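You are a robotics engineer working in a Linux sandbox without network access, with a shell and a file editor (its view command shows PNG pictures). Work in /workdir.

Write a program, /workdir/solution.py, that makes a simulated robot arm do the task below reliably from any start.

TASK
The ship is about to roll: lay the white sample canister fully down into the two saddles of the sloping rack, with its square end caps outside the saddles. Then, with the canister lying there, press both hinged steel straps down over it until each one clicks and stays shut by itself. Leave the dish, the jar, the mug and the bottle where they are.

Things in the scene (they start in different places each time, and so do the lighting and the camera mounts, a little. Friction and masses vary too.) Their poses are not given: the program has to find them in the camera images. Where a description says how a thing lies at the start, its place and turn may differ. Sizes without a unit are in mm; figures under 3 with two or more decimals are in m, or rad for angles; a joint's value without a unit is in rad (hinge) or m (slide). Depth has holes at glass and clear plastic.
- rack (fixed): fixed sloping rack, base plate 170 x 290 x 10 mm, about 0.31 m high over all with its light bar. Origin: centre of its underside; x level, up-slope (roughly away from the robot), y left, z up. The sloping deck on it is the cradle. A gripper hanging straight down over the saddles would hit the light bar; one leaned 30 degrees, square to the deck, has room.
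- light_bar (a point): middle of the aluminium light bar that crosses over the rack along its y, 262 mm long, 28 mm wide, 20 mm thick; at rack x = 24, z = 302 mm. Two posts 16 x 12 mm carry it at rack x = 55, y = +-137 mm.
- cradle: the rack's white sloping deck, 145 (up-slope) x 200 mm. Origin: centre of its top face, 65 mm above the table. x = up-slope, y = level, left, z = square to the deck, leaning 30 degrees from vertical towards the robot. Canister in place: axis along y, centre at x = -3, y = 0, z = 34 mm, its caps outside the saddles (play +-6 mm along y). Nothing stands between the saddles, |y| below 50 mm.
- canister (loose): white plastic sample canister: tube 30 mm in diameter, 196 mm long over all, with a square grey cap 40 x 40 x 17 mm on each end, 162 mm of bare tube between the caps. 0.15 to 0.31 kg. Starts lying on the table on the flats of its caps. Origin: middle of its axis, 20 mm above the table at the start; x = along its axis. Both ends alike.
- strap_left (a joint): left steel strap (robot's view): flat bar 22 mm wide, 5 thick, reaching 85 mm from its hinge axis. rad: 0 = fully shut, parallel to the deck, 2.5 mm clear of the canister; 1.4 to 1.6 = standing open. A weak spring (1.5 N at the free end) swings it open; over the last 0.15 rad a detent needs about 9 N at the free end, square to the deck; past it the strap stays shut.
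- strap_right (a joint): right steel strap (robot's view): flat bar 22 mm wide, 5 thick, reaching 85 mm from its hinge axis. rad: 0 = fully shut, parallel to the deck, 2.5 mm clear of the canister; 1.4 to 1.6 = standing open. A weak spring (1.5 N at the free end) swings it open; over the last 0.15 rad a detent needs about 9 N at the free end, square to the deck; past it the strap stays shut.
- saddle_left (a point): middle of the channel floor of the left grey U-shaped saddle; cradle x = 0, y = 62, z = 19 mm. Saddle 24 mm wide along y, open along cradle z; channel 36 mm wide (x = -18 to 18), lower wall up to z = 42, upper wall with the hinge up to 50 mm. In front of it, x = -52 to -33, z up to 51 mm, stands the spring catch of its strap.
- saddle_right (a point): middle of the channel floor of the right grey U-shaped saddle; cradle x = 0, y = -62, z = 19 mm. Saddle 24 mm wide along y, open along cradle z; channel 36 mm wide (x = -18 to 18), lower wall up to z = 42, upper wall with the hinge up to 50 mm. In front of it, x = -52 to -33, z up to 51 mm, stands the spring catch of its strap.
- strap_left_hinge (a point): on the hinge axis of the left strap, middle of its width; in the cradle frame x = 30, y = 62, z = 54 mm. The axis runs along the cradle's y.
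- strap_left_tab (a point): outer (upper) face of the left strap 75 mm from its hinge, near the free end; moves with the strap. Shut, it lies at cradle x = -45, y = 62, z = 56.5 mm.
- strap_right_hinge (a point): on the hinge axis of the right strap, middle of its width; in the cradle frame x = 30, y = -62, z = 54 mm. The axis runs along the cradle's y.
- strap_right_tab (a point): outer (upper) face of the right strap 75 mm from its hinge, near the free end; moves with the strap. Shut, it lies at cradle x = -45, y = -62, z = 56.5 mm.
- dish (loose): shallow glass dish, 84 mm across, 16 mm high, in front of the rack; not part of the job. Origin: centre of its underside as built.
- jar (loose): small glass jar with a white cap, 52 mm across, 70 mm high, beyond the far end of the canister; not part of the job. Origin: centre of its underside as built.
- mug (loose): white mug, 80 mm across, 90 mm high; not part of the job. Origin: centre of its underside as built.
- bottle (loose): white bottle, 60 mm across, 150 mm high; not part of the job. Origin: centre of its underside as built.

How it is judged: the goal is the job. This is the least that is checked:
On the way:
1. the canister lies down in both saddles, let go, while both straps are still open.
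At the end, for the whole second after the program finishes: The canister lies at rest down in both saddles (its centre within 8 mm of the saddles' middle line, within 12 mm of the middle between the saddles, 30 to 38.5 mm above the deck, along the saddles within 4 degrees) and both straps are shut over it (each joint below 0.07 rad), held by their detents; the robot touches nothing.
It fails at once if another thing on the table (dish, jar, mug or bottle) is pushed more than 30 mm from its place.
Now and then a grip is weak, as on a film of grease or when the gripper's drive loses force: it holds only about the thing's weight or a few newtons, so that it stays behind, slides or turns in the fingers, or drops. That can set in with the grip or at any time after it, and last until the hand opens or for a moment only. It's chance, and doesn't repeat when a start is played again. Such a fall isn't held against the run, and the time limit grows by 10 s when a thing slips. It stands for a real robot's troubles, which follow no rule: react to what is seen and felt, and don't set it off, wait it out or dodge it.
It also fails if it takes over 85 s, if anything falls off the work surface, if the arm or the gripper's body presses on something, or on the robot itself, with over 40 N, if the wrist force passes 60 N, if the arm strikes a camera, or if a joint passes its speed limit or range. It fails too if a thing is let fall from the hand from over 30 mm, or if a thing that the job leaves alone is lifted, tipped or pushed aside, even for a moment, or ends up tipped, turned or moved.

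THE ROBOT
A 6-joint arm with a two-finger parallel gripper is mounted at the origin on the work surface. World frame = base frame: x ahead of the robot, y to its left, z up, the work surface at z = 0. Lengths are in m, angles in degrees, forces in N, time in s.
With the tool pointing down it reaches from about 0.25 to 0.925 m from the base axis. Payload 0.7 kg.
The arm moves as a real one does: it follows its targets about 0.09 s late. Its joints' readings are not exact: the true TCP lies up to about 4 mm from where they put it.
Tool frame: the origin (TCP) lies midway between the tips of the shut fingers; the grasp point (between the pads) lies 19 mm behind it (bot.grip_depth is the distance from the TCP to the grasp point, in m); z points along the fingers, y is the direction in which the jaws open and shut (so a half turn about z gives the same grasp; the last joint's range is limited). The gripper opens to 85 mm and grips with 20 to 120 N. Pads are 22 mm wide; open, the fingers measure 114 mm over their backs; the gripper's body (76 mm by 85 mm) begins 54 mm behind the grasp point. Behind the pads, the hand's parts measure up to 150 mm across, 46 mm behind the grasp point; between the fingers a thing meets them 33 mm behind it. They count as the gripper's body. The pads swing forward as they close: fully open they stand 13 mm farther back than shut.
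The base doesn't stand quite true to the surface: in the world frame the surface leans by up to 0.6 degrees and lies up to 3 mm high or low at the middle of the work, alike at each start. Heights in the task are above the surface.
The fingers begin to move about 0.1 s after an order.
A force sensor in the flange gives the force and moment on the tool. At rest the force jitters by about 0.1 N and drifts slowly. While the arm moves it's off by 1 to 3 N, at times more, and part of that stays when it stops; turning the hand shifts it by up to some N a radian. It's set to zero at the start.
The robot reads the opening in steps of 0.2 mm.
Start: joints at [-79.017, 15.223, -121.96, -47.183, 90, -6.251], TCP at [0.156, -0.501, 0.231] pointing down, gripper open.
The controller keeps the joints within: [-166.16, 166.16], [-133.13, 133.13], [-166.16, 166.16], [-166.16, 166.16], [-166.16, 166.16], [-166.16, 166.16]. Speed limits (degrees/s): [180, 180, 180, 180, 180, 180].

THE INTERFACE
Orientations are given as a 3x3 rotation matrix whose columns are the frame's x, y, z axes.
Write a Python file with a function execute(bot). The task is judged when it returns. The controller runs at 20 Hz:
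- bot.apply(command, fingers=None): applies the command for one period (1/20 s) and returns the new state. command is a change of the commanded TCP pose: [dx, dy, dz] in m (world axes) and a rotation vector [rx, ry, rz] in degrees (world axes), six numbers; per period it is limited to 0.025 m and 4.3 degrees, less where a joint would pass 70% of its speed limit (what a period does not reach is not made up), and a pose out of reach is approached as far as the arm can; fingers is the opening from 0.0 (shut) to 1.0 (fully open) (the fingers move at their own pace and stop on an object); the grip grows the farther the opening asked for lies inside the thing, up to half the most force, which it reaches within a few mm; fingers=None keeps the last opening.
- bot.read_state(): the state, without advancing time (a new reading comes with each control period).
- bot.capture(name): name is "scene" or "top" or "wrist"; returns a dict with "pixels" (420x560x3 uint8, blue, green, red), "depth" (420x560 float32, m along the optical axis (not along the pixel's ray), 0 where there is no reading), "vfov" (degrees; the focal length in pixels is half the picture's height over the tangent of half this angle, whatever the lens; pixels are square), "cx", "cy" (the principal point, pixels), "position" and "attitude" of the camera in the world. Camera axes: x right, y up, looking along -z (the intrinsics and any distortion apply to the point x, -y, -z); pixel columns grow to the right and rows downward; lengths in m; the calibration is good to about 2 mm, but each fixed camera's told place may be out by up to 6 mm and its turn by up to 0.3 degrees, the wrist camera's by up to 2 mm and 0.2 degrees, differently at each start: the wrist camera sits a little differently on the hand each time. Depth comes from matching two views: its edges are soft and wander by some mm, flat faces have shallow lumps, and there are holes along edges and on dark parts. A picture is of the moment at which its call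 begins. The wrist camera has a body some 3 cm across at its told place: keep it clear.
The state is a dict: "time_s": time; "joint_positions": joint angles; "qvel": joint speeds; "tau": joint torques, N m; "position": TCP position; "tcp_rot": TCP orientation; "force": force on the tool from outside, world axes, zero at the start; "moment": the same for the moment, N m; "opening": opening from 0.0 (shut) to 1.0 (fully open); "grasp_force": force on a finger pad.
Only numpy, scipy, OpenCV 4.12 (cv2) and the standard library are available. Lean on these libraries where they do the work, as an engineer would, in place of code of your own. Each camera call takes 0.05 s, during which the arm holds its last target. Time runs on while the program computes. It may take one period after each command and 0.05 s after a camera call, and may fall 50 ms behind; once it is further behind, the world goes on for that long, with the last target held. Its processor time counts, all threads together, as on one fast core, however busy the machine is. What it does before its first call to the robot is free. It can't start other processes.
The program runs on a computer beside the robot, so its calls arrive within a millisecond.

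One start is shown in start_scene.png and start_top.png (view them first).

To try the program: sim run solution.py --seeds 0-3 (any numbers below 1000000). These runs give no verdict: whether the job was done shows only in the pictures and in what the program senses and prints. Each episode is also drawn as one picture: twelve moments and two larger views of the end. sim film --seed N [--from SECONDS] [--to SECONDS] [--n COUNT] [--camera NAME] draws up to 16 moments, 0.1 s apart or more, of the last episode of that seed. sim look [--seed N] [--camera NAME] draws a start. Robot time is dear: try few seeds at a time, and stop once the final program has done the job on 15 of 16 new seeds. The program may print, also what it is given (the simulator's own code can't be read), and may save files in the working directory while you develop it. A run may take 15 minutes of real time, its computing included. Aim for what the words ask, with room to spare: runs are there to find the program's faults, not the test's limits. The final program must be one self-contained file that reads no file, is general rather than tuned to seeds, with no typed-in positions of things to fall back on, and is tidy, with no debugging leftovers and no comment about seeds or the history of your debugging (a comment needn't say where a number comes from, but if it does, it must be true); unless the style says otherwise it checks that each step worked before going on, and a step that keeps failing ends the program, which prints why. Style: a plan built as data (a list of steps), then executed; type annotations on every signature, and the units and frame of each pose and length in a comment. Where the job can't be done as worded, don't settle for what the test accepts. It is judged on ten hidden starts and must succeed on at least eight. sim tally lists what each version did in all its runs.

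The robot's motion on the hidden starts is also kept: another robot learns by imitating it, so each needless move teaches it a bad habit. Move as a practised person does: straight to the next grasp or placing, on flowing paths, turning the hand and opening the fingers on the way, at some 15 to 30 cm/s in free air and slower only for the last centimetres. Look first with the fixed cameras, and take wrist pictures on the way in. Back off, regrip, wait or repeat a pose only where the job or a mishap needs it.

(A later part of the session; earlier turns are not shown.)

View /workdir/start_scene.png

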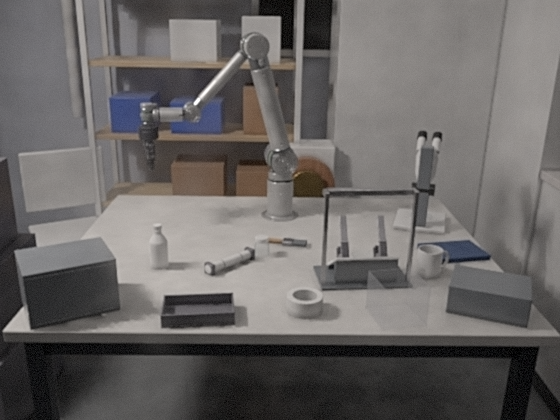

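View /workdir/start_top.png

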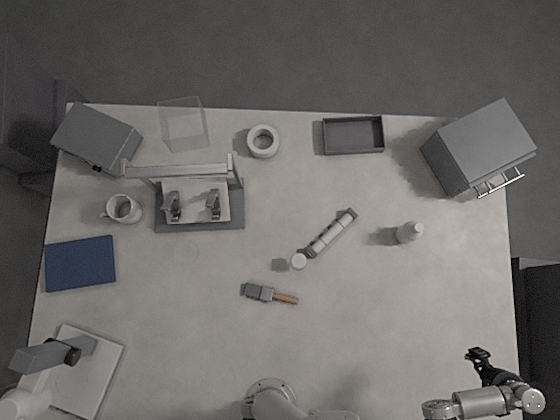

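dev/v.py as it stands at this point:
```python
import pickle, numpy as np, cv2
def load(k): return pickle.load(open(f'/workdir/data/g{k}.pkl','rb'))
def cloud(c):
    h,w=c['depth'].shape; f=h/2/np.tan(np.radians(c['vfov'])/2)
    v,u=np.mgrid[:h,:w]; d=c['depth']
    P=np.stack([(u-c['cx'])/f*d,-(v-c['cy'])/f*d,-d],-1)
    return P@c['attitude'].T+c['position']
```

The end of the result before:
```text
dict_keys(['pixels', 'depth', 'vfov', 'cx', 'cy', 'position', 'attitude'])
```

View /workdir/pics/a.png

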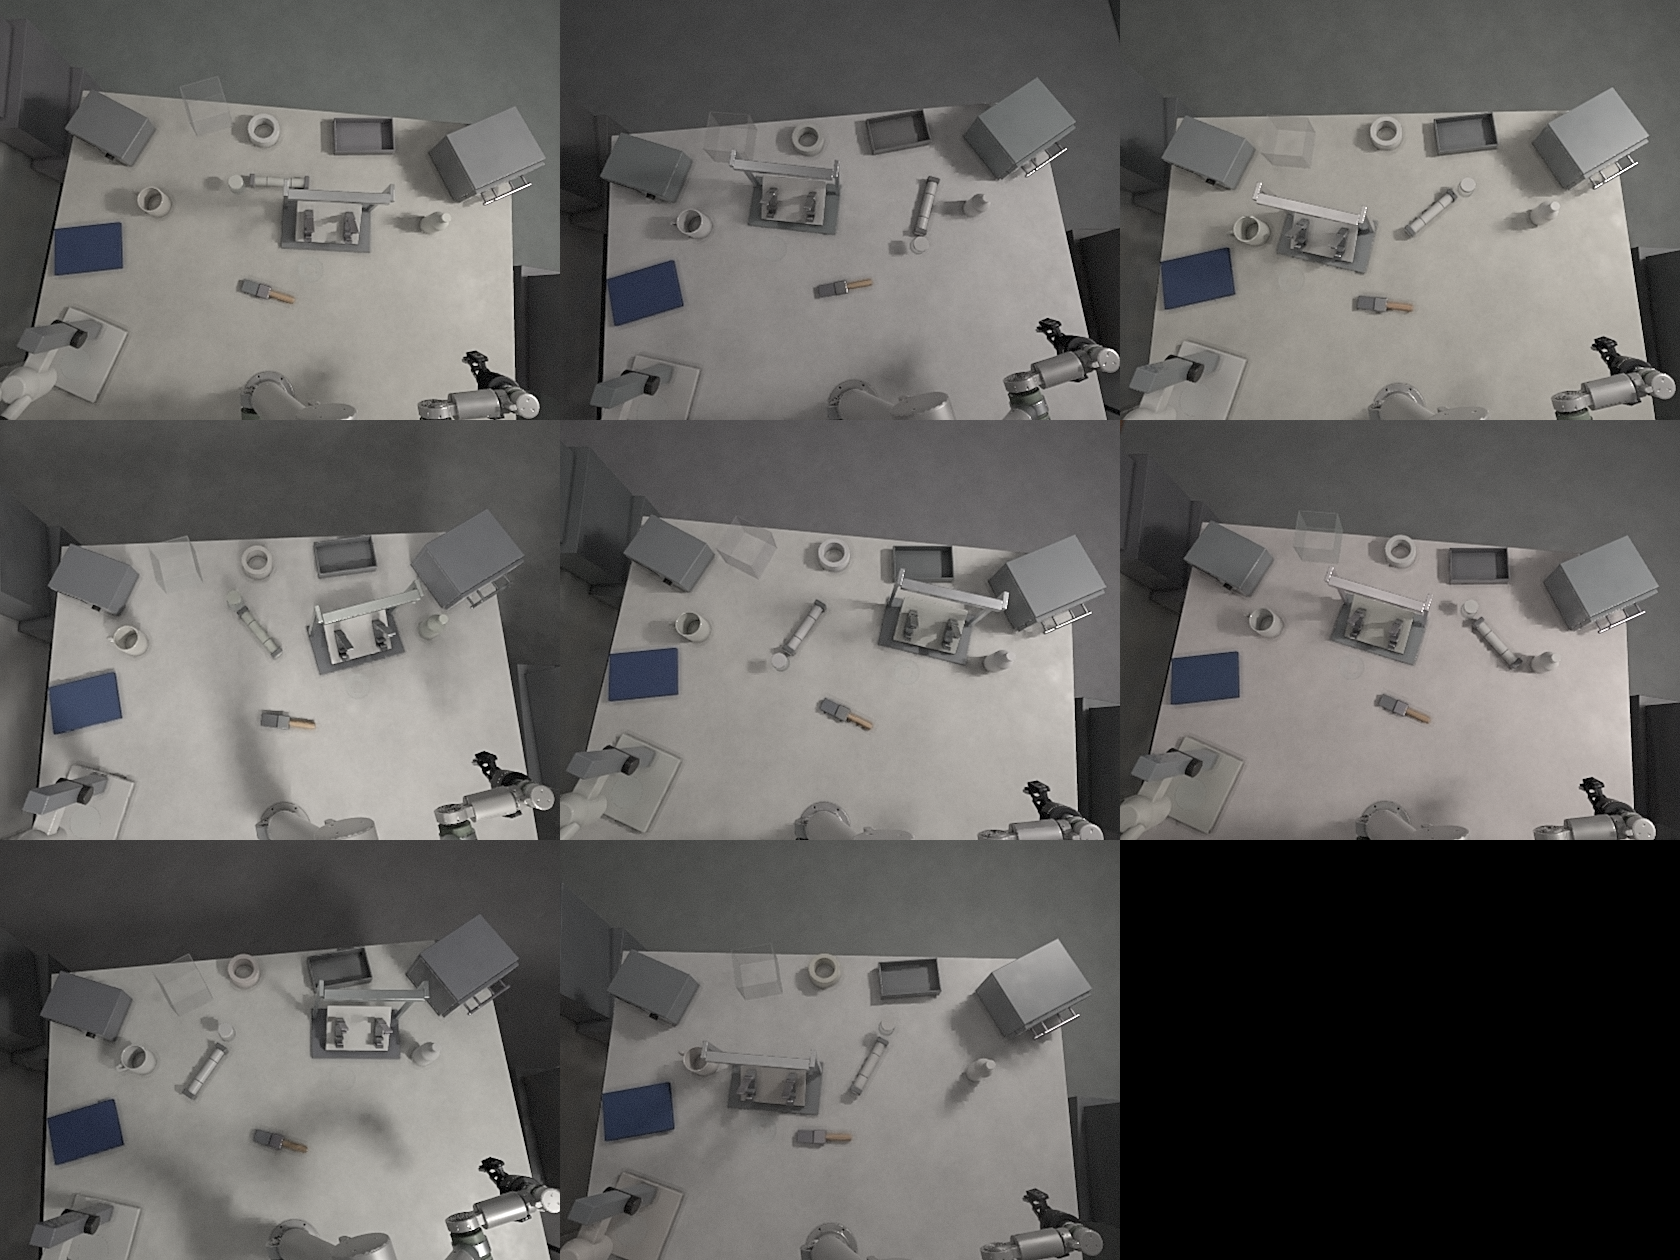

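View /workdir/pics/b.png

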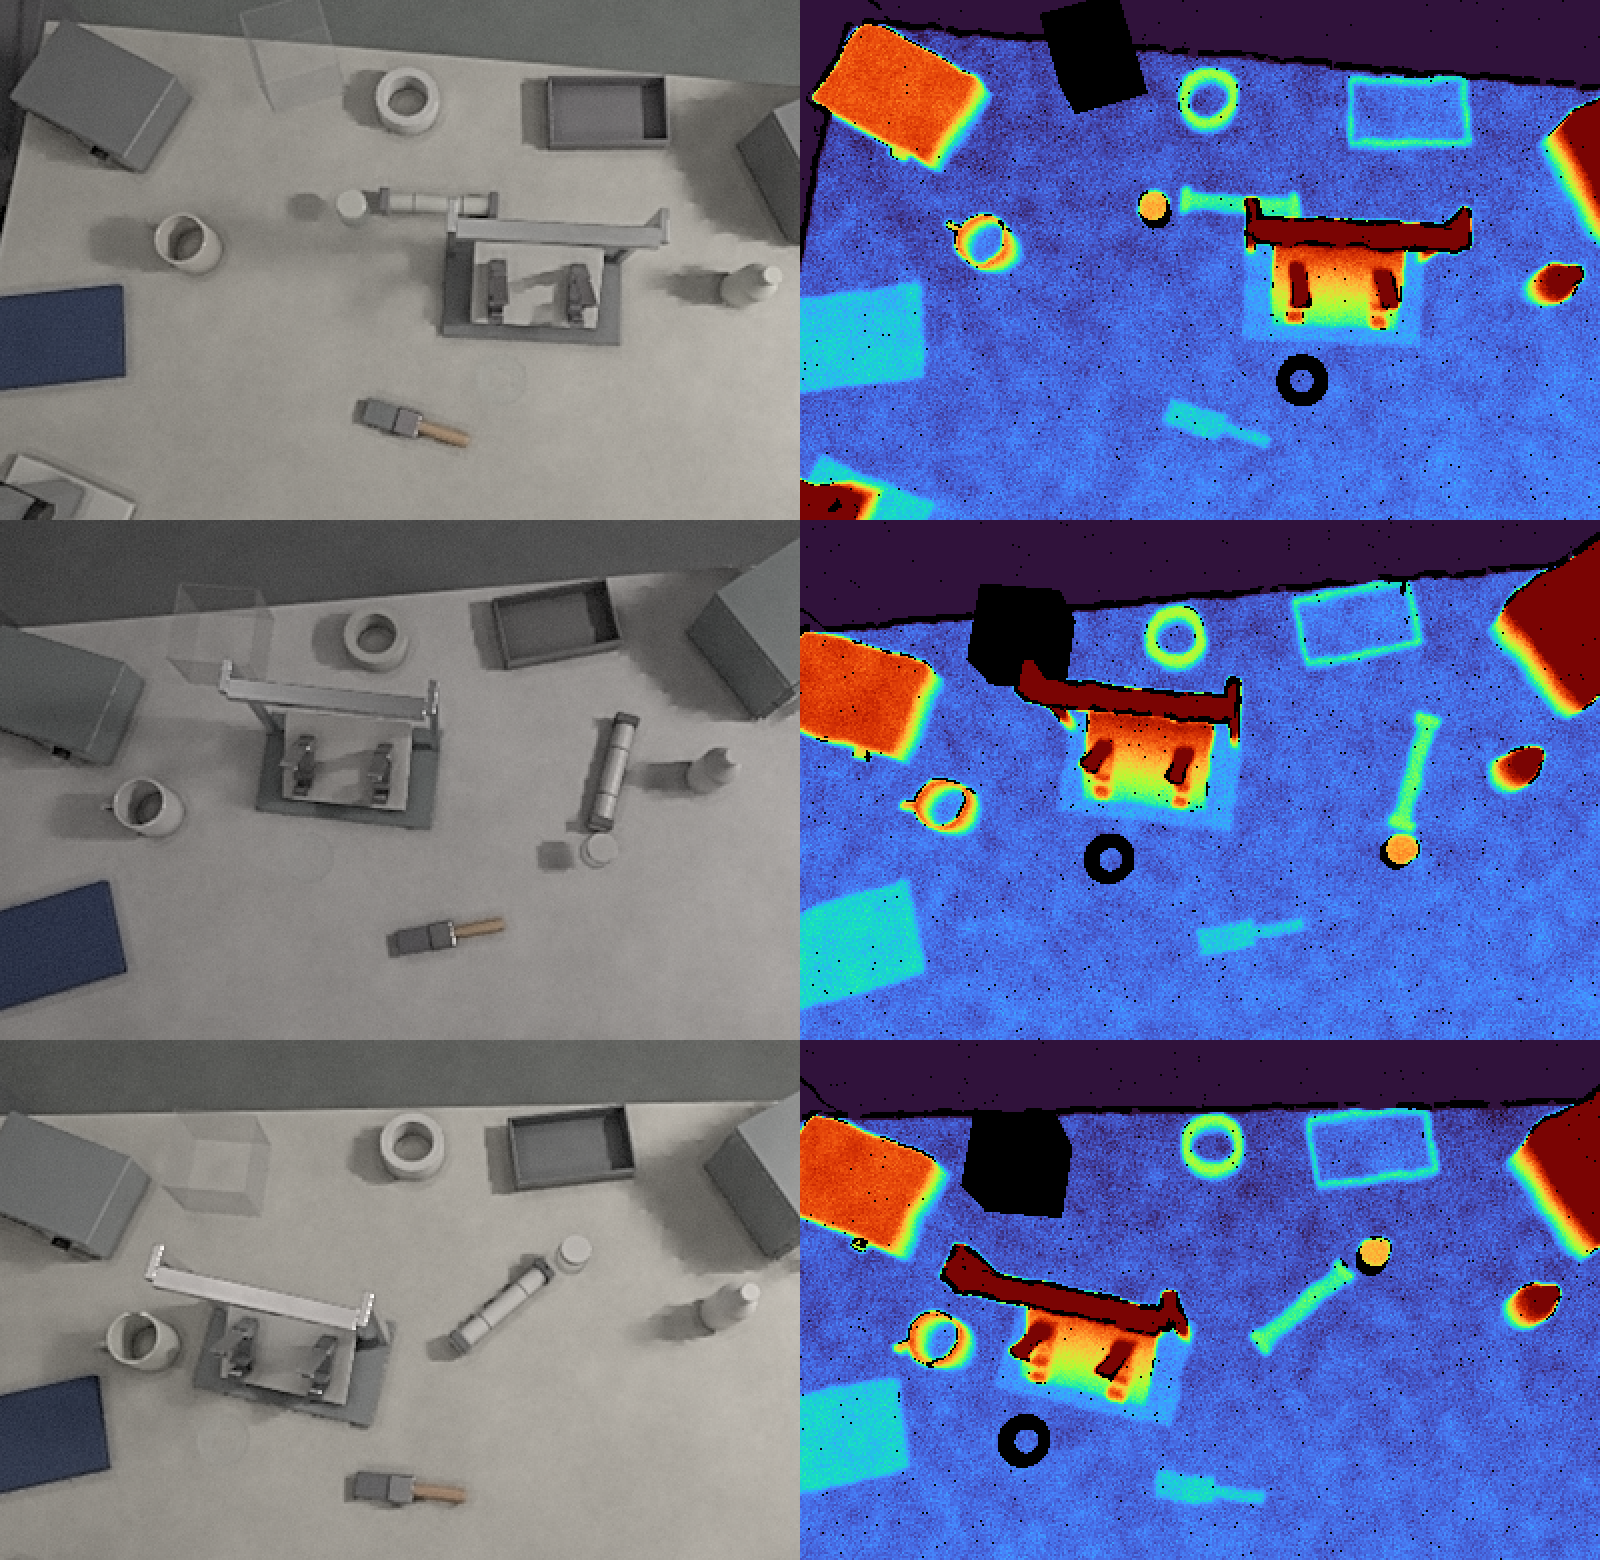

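```bash
cd /workdir; python3 - <<'E'
import sys; sys.path.insert(0,'dev')
from v import *
hs=[]
for k in range(8):
    d=load(k)
    for n in ('top','scene','wrist'):
        c=d[n]; P=cloud(c); m=(c['depth']>0)&(abs(P[...,2])<0.012)&(P[...,0]>0.15*(n!='wrist'))&(P[...,0]<0.95)&(abs(P[...,1])<0.7)
        Q=P[m]; A=np.c_[Q[:,0]-.6,Q[:,1],np.ones(len(Q))]; co=np.linalg.lstsq(A,Q[:,2],rcond=None)[0]; print(k,n,np.round(co*1000,1),np.std(A@co-Q[:,2]).round(4),end=' | ')
    print()
    P=cloud(d['top']); m=(d['top']['depth']>0)&(abs(P[...,2]-.31)<.012)&(P[...,0]>.35); print('  bar',np.median(P[m],0))
d=load(0)
def col(c,lo,hi):
    h=cv2.applyColorMap(np.clip((c['depth']-lo)/(hi-lo)*255,0,255).astype(np.uint8),cv2.COLORMAP_TURBO); h[c['depth']==0]=0; return h
print(d['wrist']['depth'][d['wrist']['depth']>0].min())
a=np.hstack([d['wrist']['pixels'],col(d['wrist'],0.05,.5)])
b=np.hstack([d['scene']['pixels'],col(d['scene'],1.2,2.5)])
s=cv2.resize(d['scene']['pixels'][10:235,100:380],None,fx=4,fy=4,interpolation=cv2.INTER_CUBIC)
cv2.imwrite('pics/a.png',np.vstack([a,b,s]))
E
```

View /workdir/pics/a.png

```text
0 top [-8.1 -3.7  3.2] 0.0031 | 0 scene [-6.8 -1.8 -1.2] 0.0046 | 0 wrist [-7.7  3.9  4. ] 0.0008 | 
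  bar [ 0.57481466 -0.14520599  0.31369654]
1 top [-5.  -0.4  4.9] 0.003 | 1 scene [-5.5  4.8 -0.8] 0.0046 | 1 wrist [-10.5   1.9  -0.3] 0.0008 | 
  bar [0.67158707 0.13829077 0.3141896 ]
2 top [-8.9  0.7  2.5] 0.0031 | 2 scene [-11.3   1.9   6.6] 0.004 | 2 wrist [-6.4  3.9  4.3] 0.0008 | 
  bar [0.55153245 0.21298102 0.31285638]
3 top [-8.4  3.9 -3.5] 0.0036 | 3 scene [-5.9  0.6 -4.2] 0.0053 | 3 wrist [-8.4  3.6  3.5] 0.0008 | 
  bar [ 0.59194428 -0.23043911  0.30547594]
4 top [-4.8 -2.1  2.3] 0.0032 | 4 scene [-11.    0.2   4.7] 0.0038 | 4 wrist [-10.    4.1   3.9] 0.0008 | 
  bar [ 0.6588236  -0.27405047  0.31148865]
5 top [-9.4 -0.8 -0.9] 0.0035 | 5 scene [-9.5 -1.3  6.1] 0.0038 | 5 wrist [-8.6  3.7  1.1] 0.0008 | 
  bar [0.63304105 0.07385269 0.30780786]
6 top [-6.1 -0.4 -4.7] 0.0038 | 6 scene [-9.3 -1.5  3.5] 0.0038 | 6 wrist [-9.2  2.3  0.5] 0.0008 | 
  bar [ 0.65783089 -0.27653904  0.3048616 ]
7 top [-7.5 -4.6 -0.3] 0.0034 | 7 scene [-5.9 -0.2 -1.6] 0.0045 | 7 wrist [-8.2  3.8  4.1] 0.0008 | 
  bar [0.51897204 0.19030638 0.30986087]
0.070321165
```

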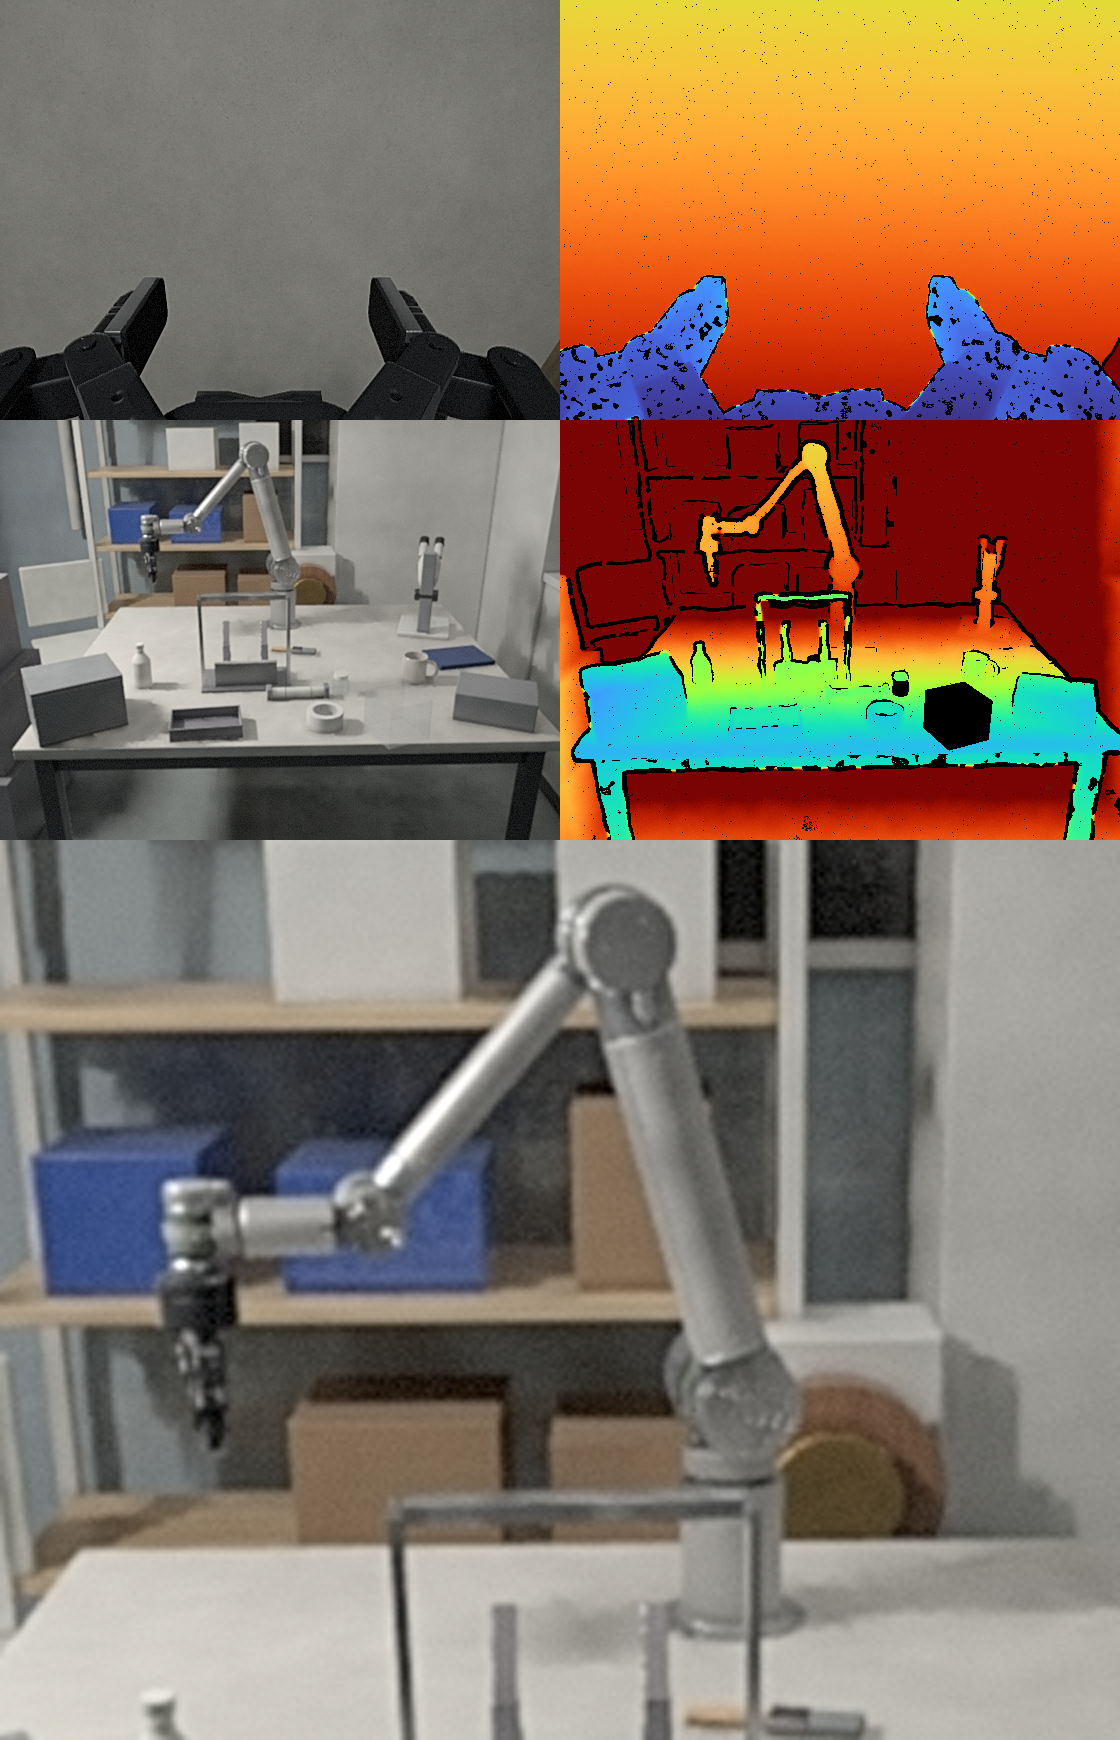

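```bash
cd /workdir; cat > dev/explore.py <<'E'
import pickle, numpy as np, cv2
from scipy.spatial.transform import Rotation as Rot
def cloud(c):
    h,w=c['depth'].shape; f=h/2/np.tan(np.radians(c['vfov'])/2)
    v,u=np.mgrid[:h,:w]; d=c['depth']
    P=np.stack([(u-c['cx'])/f*d,-(v-c['cy'])/f*d,-d],-1)
    return P@c['attitude'].T+c['position']
def execute(bot):
    log=[]; pics=[]
    s=bot.read_state(); cur=[s['position'].copy(),s['tcp_rot'].copy()]
    def go(p,R,T,f=None,hold=6):
        p0,R0=cur; rv=Rot.from_matrix(R@R0.T).as_rotvec(degrees=True); n=int(T*20); a=0
        for i in range(1,n+hold+1):
            t=min(i/n,1); b=t**3*(10-15*t+6*t*t)
            st=bot.apply(np.r_[(p-p0)*(b-a),rv*(b-a)],f); a=b
            st['cmd']=p0+(p-p0)*b; log.append(st)
        cur[:]=[p,R]
    def snap(names=('wrist','top','scene')): pics.append(({n:bot.capture(n) for n in names},bot.read_state()))
    c=bot.capture('top'); P=cloud(c); m=(c['depth']>0)&(abs(P[...,2]-.31)<.012)&(P[...,0]>.35)
    Q=P[m][:,:2]; mid=Q.mean(0); y=np.linalg.svd(Q-mid,full_matrices=False)[2][0]; y*=np.sign(y[1]); x=np.array([y[1],-y[0]])
    o=np.r_[mid-.026*x,0.065]; Rr=np.array([[*x,0],[*y,0],[0,0,1]]).T; Rc=Rr@Rot.from_euler('y',-30,degrees=True).as_matrix()
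    print(o,x)
    Rt=Rc@np.array([[0,-1,0],[-1,0,0],[0,0,-1]]).T
    go(np.array([.40,-.15,.30]),Rot.from_euler('zy',[40,-15],degrees=True).as_matrix()@cur[1],2.5,0.0); snap()
    go(o+Rc@[-.04,-.05,.17],Rt,2.5,0.35); snap()
    go(o+Rc@[-.01,0,.10],Rt,1.2,0.35); snap()
    go(o+Rc@[-.01,0,.05],Rt,1.,0.6); snap()
    go(o+Rc@[-.02,0,.16],Rt,1.,0.); snap()
    go(o+Rc@[-.08,0,.2],Rot.from_rotvec(Rc[:,2]*np.pi/2).as_matrix()@Rt,2.,0.); snap()
    pickle.dump((log,pics,o,Rc),open('/workdir/data/ex.pkl','wb'))
E
sim run dev/explore.py --seeds 0; ls pics
python3 - <<'E'
import sys; sys.path.insert(0,'/workdir/dev')
from v import *
log,pics,o,Rc=pickle.load(open('/workdir/data/ex.pkl','rb'))
def col(c,lo,hi):
    h=cv2.applyColorMap(np.clip((c['depth']-lo)/(hi-lo)*255,0,255).astype(np.uint8),cv2.COLORMAP_TURBO); h[c['depth']==0]=0; return h
cv2.imwrite('/workdir/pics/a.png',np.vstack([np.hstack([p['wrist']['pixels'],col(p['wrist'],.05,.45),p['scene']['pixels']]) for p,s in pics[1:]]))
for s in log[::8]: print(s['time_s'],s['joint_positions'].round(1),((s['position']-s['cmd'])*1000).round(1),s['force'].round(1),round(s['opening'],2))
E
```

View /workdir/pics/a.png

```text
seed 0: ran (14.3 s, 0.05 s of it while the program computed)
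  peaks (forces smoothed over 0.04 s; joint_speed as a share of its limit): {'wrist_N': 0.9, 'joint_speed': 0.54}
  printed:
    [0.52895883 0.22119868 0.065     ] [ 0.96825172 -0.24997723]
seed 0 drawn, picture: /workdir/pics/film_9_0.png
1 run
a.png
b.png
film_9_0.png
0.1 [ -79.    15.3 -122.   -47.2   90.    -6.3] [-0. -0. -0.] [-0.  -0.2  0.1] 1.0
0.5 [ -78.4   14.4 -122.8  -47.5   90.3   -6.5] [-5.5 -8.1 -0.4] [-0.7 -0.7 -0.1] 0.42
0.9 [ -73.6    9.4 -128.4  -49.2   92.2   -7.7] [-11.3 -16.7  -2.6] [-2.2 -1.1 -0.8] 0.0
1.3 [ -63.1    1.4 -135.5  -51.1   95.2   -7.7] [-15.  -21.9  -3.4] [-4.8 -0.3 -1. ] 0.0
1.7 [ -48.3   -4.1 -139.4  -53.5   97.5   -4.1] [-12.9 -18.5  -2.4] [-4.  -0.3 -1. ] 0.0
2.1 [ -36.4   -5.  -139.8  -56.3   98.    -0.2] [-7.1 -7.8 -1.2] [-5.1 -0.6 -0.5] 0.0
2.5 [ -32.4   -4.7 -139.4  -57.5   98.     1.2] [-1.2 -0.   0.8] [-5.2 -1.  -1.7] 0.0
3.05 [ -32.4   -4.5 -139.2  -57.5   98.     1.3] [ 0.  -0.3  0.5] [-4.6 -0.9 -1.5] 0.0
3.45 [ -31.3   -4.5 -140.1  -59.1   98.     4.3] [ 1.7 -7.8  4.6] [-5.4 -1.   0.1] 0.35
3.85 [ -24.6   -3.3 -146.   -69.4   97.4   21.5] [  1.9 -18.2   8. ] [-2.3 -1.3 -0. ] 0.35
4.25 [  -9.     5.2 -154.7  -92.4   92.4   55.3] [  2.3 -23.2   9.9] [-0.6 -1.6  1.1] 0.35
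4.65 [  11.3   20.1 -157.7 -113.    81.5   94. ] [  0.5 -19.2   6.4] [ 2.8 -0.4  0.2] 0.35
5.05 [  24.9   27.2 -154.4 -115.5   72.7  120.5] [-1.  -9.3  3.5] [ 2.6 -1.8  0.8] 0.35
5.45 [  28.9   28.7 -152.3 -113.7   69.9  129.2] [-0.5 -0.8  0.9] [ 3.  -2.2  2. ] 0.35
6.0 [  29.    28.7 -152.1 -113.5   69.8  129.4] [ 0.  -0.4  0.6] [ 3.6 -2.   1.6] 0.35
6.4 [  29.    30.7 -150.2 -113.5   69.8  129.4] [-7.8 -2.9  4.9] [ 2.2 -2.   1.3] 0.35
6.8 [  28.7   36.7 -143.4 -113.    70.   128.9] [-7.7 -1.8  5.1] [ 2.3 -1.7  1.2] 0.35
7.2 [  28.3   39.  -140.3 -112.2   70.1  128.7] [-0.  -0.1  0.5] [ 3.  -0.9  1.8] 0.35
7.75 [  28.3   39.  -140.3 -112.2   70.1  128.7] [-0.6 -0.2  1.6] [ 3.1 -1.1  1.9] 0.42
8.15 [  27.3   42.8 -139.  -115.    70.5  127.8] [-3.7  0.6  6.9] [ 2.  -2.2  1.9] 0.6
8.55 [  26.2   47.3 -137.2 -118.    70.9  126.7] [-0.5 -0.4  0.7] [ 3.1 -1.2  1.5] 0.6
9.1 [  26.2   47.4 -137.2 -118.2   70.9  126.7] [ 0.1 -0.4  0.2] [ 2.8 -1.3  1.8] 0.6
9.5 [  27.2   43.2 -139.1 -115.5   70.5  128. ] [ 11.4  -4.4 -13.8] [ 2.9 -1.4  0.9] 0.01
9.9 [  31.    30.5 -142.8 -105.5   69.1  131.6] [ 6.8 -2.  -4.1] [ 2.2 -0.8  1.6] 0.0
10.3 [  31.8   28.6 -143.2 -103.5   68.8  132.2] [ 0.7 -0.6  0.6] [ 4.  -2.1  1.7] 0.0
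10.85 [  32.    28.5 -143.4 -103.5   68.7  130.5] [ 1.4 -0.7 -0.1] [ 3.  -1.7  1.2] 0.0
11.25 [  33.4   27.8 -144.7 -103.5   68.2  114.7] [ 4.4 -1.7 -0.6] [1.9 0.2 0.9] 0.0
11.65 [  36.    26.5 -147.  -103.5   67.2   85.9] [ 5.4 -1.7 -0.3] [-0.5 -0.5 -0.1] 0.0
12.05 [  38.6   25.1 -148.8 -103.1   66.4   60.3] [ 3.1 -1.   0.1] [-4.8 -1.  -4.3] 0.0
12.45 [  39.7   24.6 -149.4 -102.8   66.    50.5] [ 0.2 -0.3  0.4] [-5.9 -2.3 -3.3] 0.0
```

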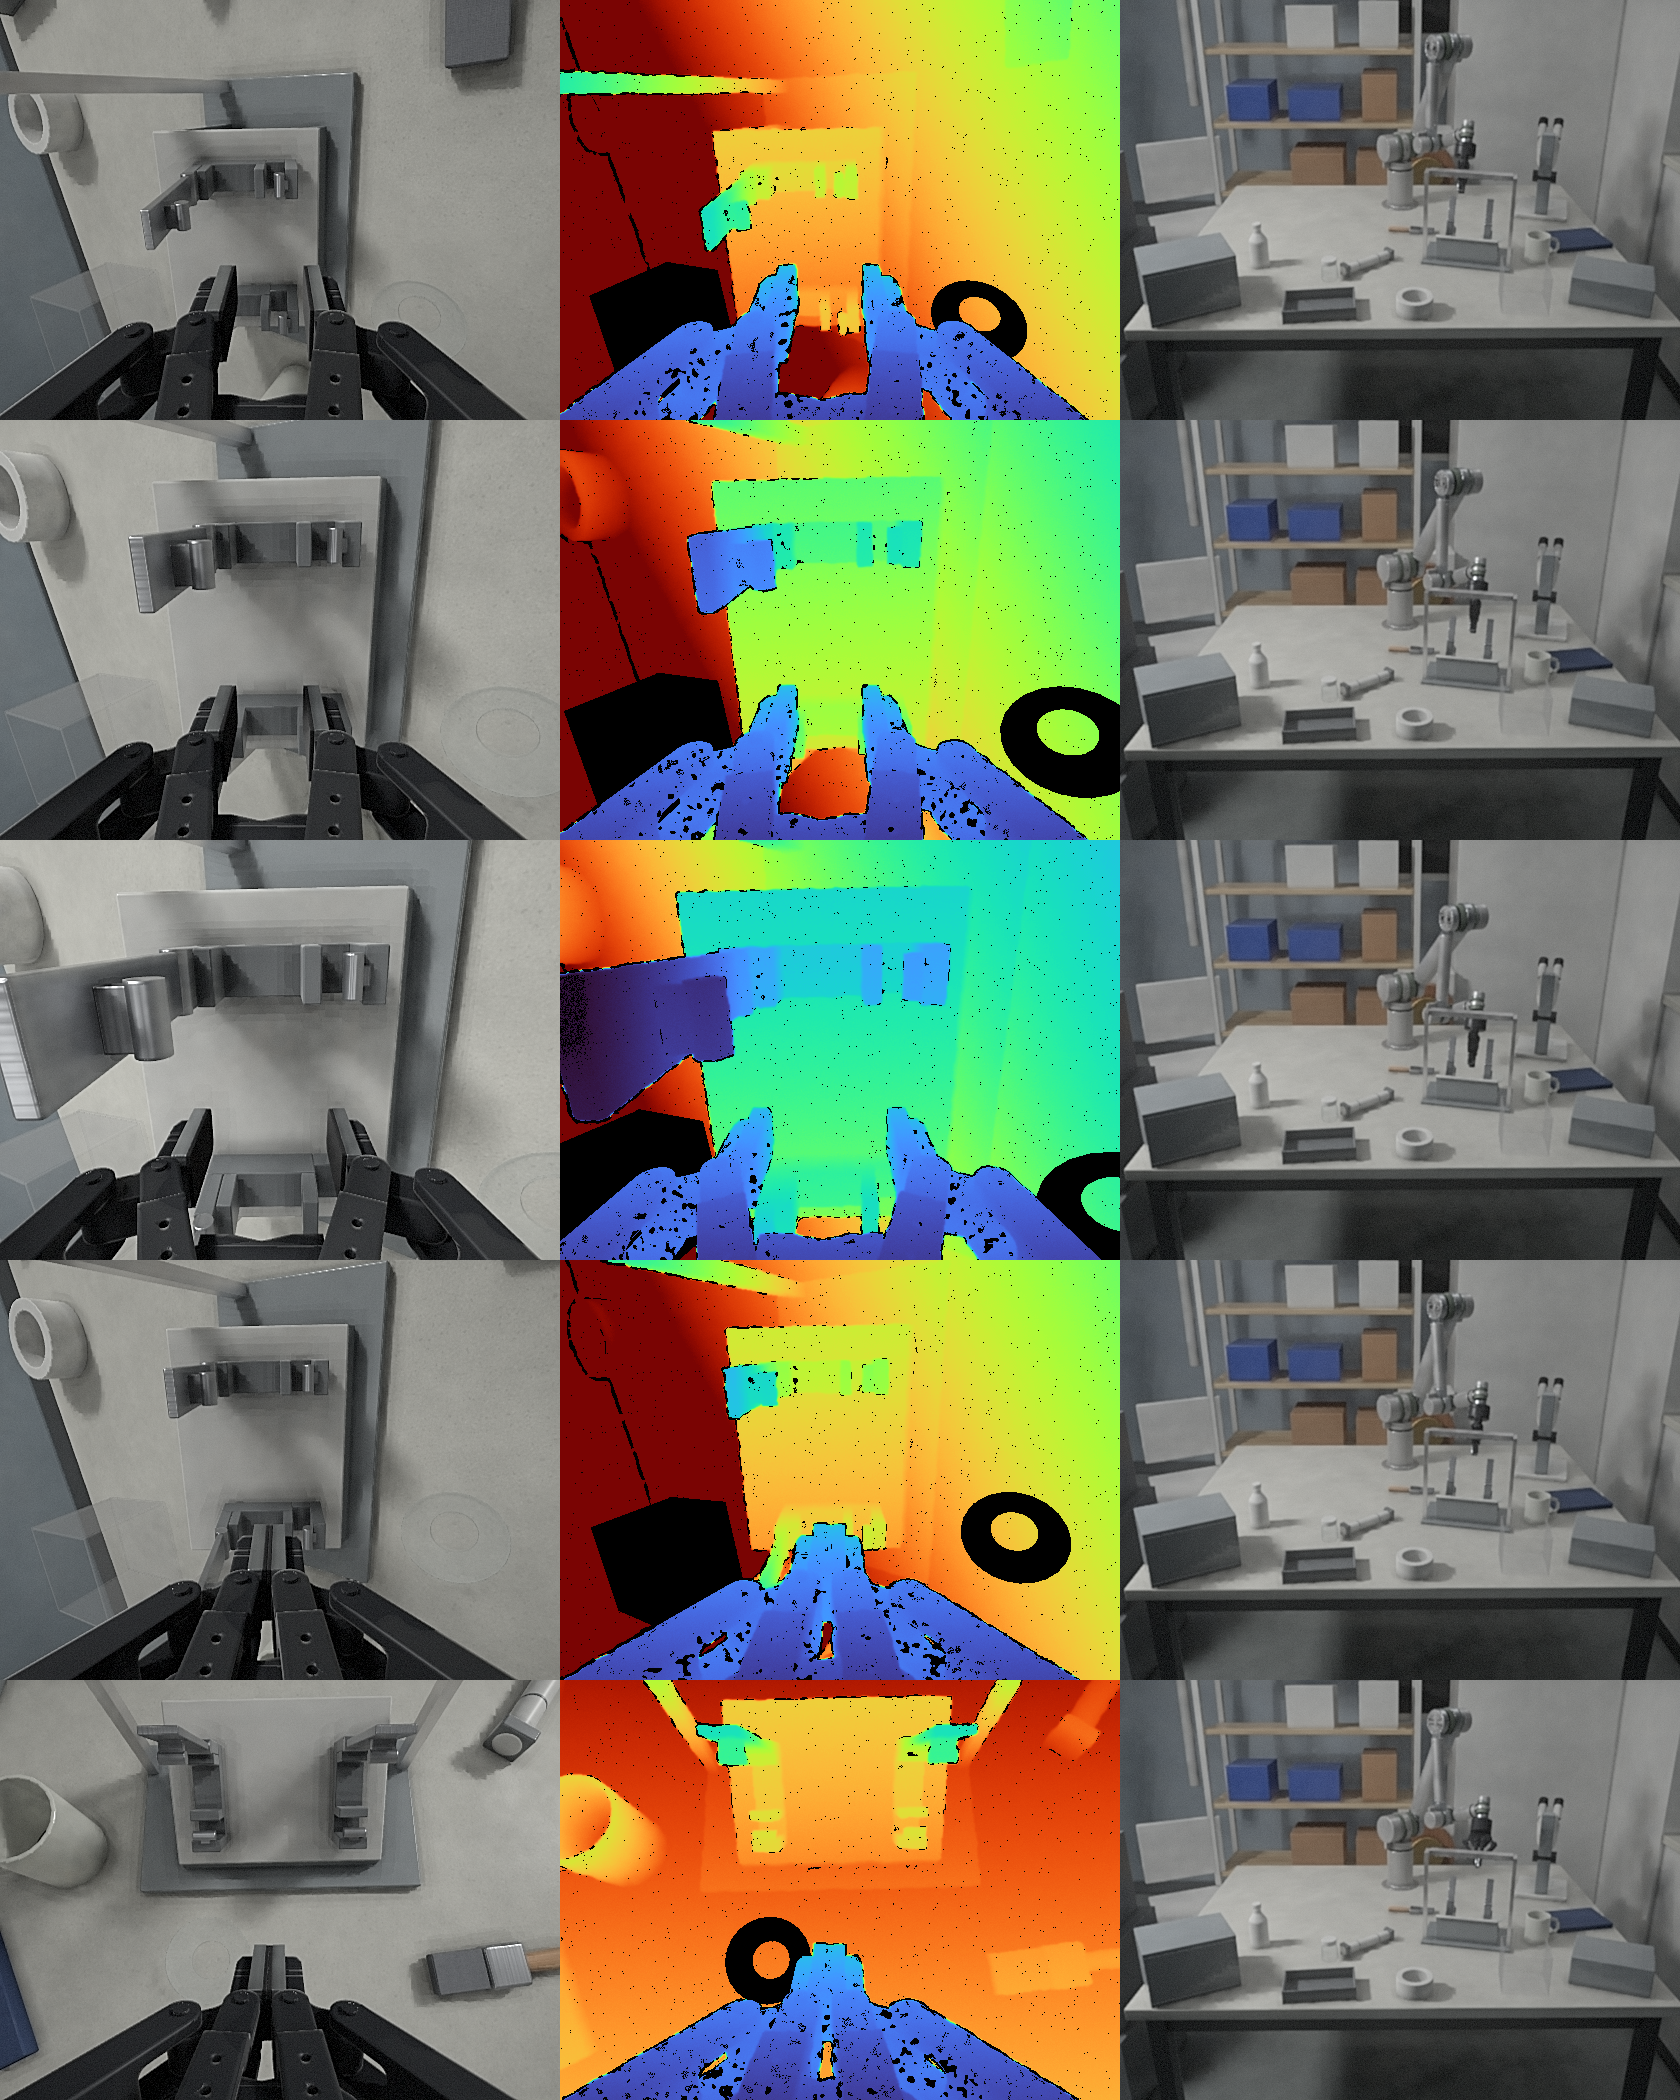

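```bash
cd /workdir; cat > dev/kin.py <<'E'
import sys; sys.path.insert(0,'/workdir/dev')
from v import *
from scipy.optimize import least_squares
from scipy.spatial.transform import Rotation as Rot
log,pics,o,Rc=pickle.load(open('/workdir/data/ex.pkl','rb'))
q=np.radians([s['joint_positions'] for s in log]); p=np.array([s['position'] for s in log]); R=np.array([s['tcp_rot'] for s in log])
import itertools
ax={'x':0,'y':1,'z':2}
def rot(a,s,t):
    v=np.zeros((len(t),3)); v[:,ax[a]]=s*t; return Rot.from_rotvec(v).as_matrix()
best=[]
for a5 in 'xz':
  for a6 in 'xyz':
    for sg in itertools.product([1,-1],repeat=5):
        M=rot('z',1,q[:,0]); Ms=[M]
        for a,s,i in zip('yyy'+a5+a6,sg,range(1,6)): M=M@rot(a,s,q[:,i]); Ms.append(M)
        E=np.einsum('nji,njk->nik',M,R); best.append((E.std(0).max(),a5,a6,sg,E.mean(0),Ms))
best.sort(key=lambda b:b[0])
for b in best[:3]: print(b[:4],b[4].round(3))
Ms=best[0][5]
A=np.concatenate(Ms,2).reshape(-1,18); co=np.linalg.lstsq(A,p.ravel(),rcond=1e-5)[0]; print(co.reshape(6,3).round(4),np.abs(A@co-p.ravel()).max())
E
python3 dev/kin.py
python3 - <<'E'
import sys; sys.path.insert(0,'/workdir/dev')
from v import *
log,pics,o,Rc=pickle.load(open('/workdir/data/ex.pkl','rb'))
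def plot(Q,a,b,lo,hi,s=4,col=None,im=None):
    W,H=int((hi[0]-lo[0])*s),int((hi[1]-lo[1])*s)
    if im is None:
        im=np.full((H,W,3),255,np.uint8)
        for x in range(lo[0],hi[0],10):
            cv2.line(im,((x-lo[0])*s,0),((x-lo[0])*s,H),(220,220,220) if x%50 else (150,150,150)); 
            if x%20==0: cv2.putText(im,str(x),((x-lo[0])*s,12),0,.4,(0,0,0))
        for y in range(lo[1],hi[1],10):
            cv2.line(im,(0,H-(y-lo[1])*s),(W,H-(y-lo[1])*s),(220,220,220) if y%50 else (150,150,150)); cv2.putText(im,str(y),(0,H-(y-lo[1])*s),0,.4,(0,0,0))
    u=((Q[:,a]*1000-lo[0])*s).astype(int); v=H-((Q[:,b]*1000-lo[1])*s).astype(int); m=(u>=0)&(u<W)&(v>=0)&(v<H); im[v[m],u[m]]=col or (0,0,200)
    return im
A=B=C=D=None
cols=[(0,0,200),(0,150,0),(200,0,0),(200,0,200),(0,150,200)]
for (p,s),cl in zip(pics[1:],cols):
    c=p['wrist']; P=cloud(c)[c['depth']>0]; T=(P-s['position'])@s['tcp_rot']
    hand=(abs(T[:,0])<.04)&(T[:,2]<.003)&(abs(T[:,1])<.08)
    Q=(P[~hand]-o)@Rc
    A=plot(Q[abs(abs(Q[:,1])-.062)<.02],0,2,(-100,-30),(100,170),col=cl,im=A)
    B=plot(Q[(Q[:,2]>-.005)&(Q[:,2]<.06)&((Q[:,2]>.01)|(abs(Q[:,0])>.06))],0,1,(-100,-100),(100,100),col=cl,im=B)
    if s['opening']<.5: C=plot(T[hand]*[1,1,-1],1,2,(-100,-20),(100,130),col=cl,im=C); D=plot(T[hand]*[1,1,-1],0,2,(-100,-20),(100,130),col=cl,im=D)
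    print(((c['position']-s['position'])@s['tcp_rot']).round(4))
cv2.imwrite('/workdir/pics/a.png',np.vstack([np.hstack([A,B]),np.hstack([C,D])]))
E
```

View /workdir/pics/a.png

View /workdir/pics/film_9_0.png

```text
(np.float64(2.7024297121509743e-16), 'z', 'y', (1, -1, 1, 1, -1)) [[ 0. -1. -0.]
 [ 0.  0. -1.]
 [ 1.  0.  0.]]
(np.float64(0.21511891167758776), 'x', 'x', (1, -1, 1, 1, 1)) [[-0.177  0.116  0.958]
 [ 0.929 -0.174  0.189]
 [ 0.19   0.947 -0.049]]
(np.float64(0.21820477543354655), 'x', 'x', (1, -1, 1, -1, 1)) [[-0.177  0.116  0.958]
 [-0.937 -0.194 -0.142]
 [ 0.169 -0.939  0.175]]
[[-0.      0.0143  0.2548]
 [-0.      0.0143  0.4607]
 [-0.      0.0143  0.3438]
 [ 0.      0.0143  0.0836]
 [ 0.     -0.1079  0.0836]
 [ 0.     -0.1079 -0.    ]] 9.992007221626409e-16
[ 0.0815  0.006  -0.1427]
[ 0.0814  0.006  -0.1427]
[ 0.0814  0.006  -0.1426]
[ 0.0815  0.0057 -0.1426]
[ 0.0814  0.0059 -0.1426]
```

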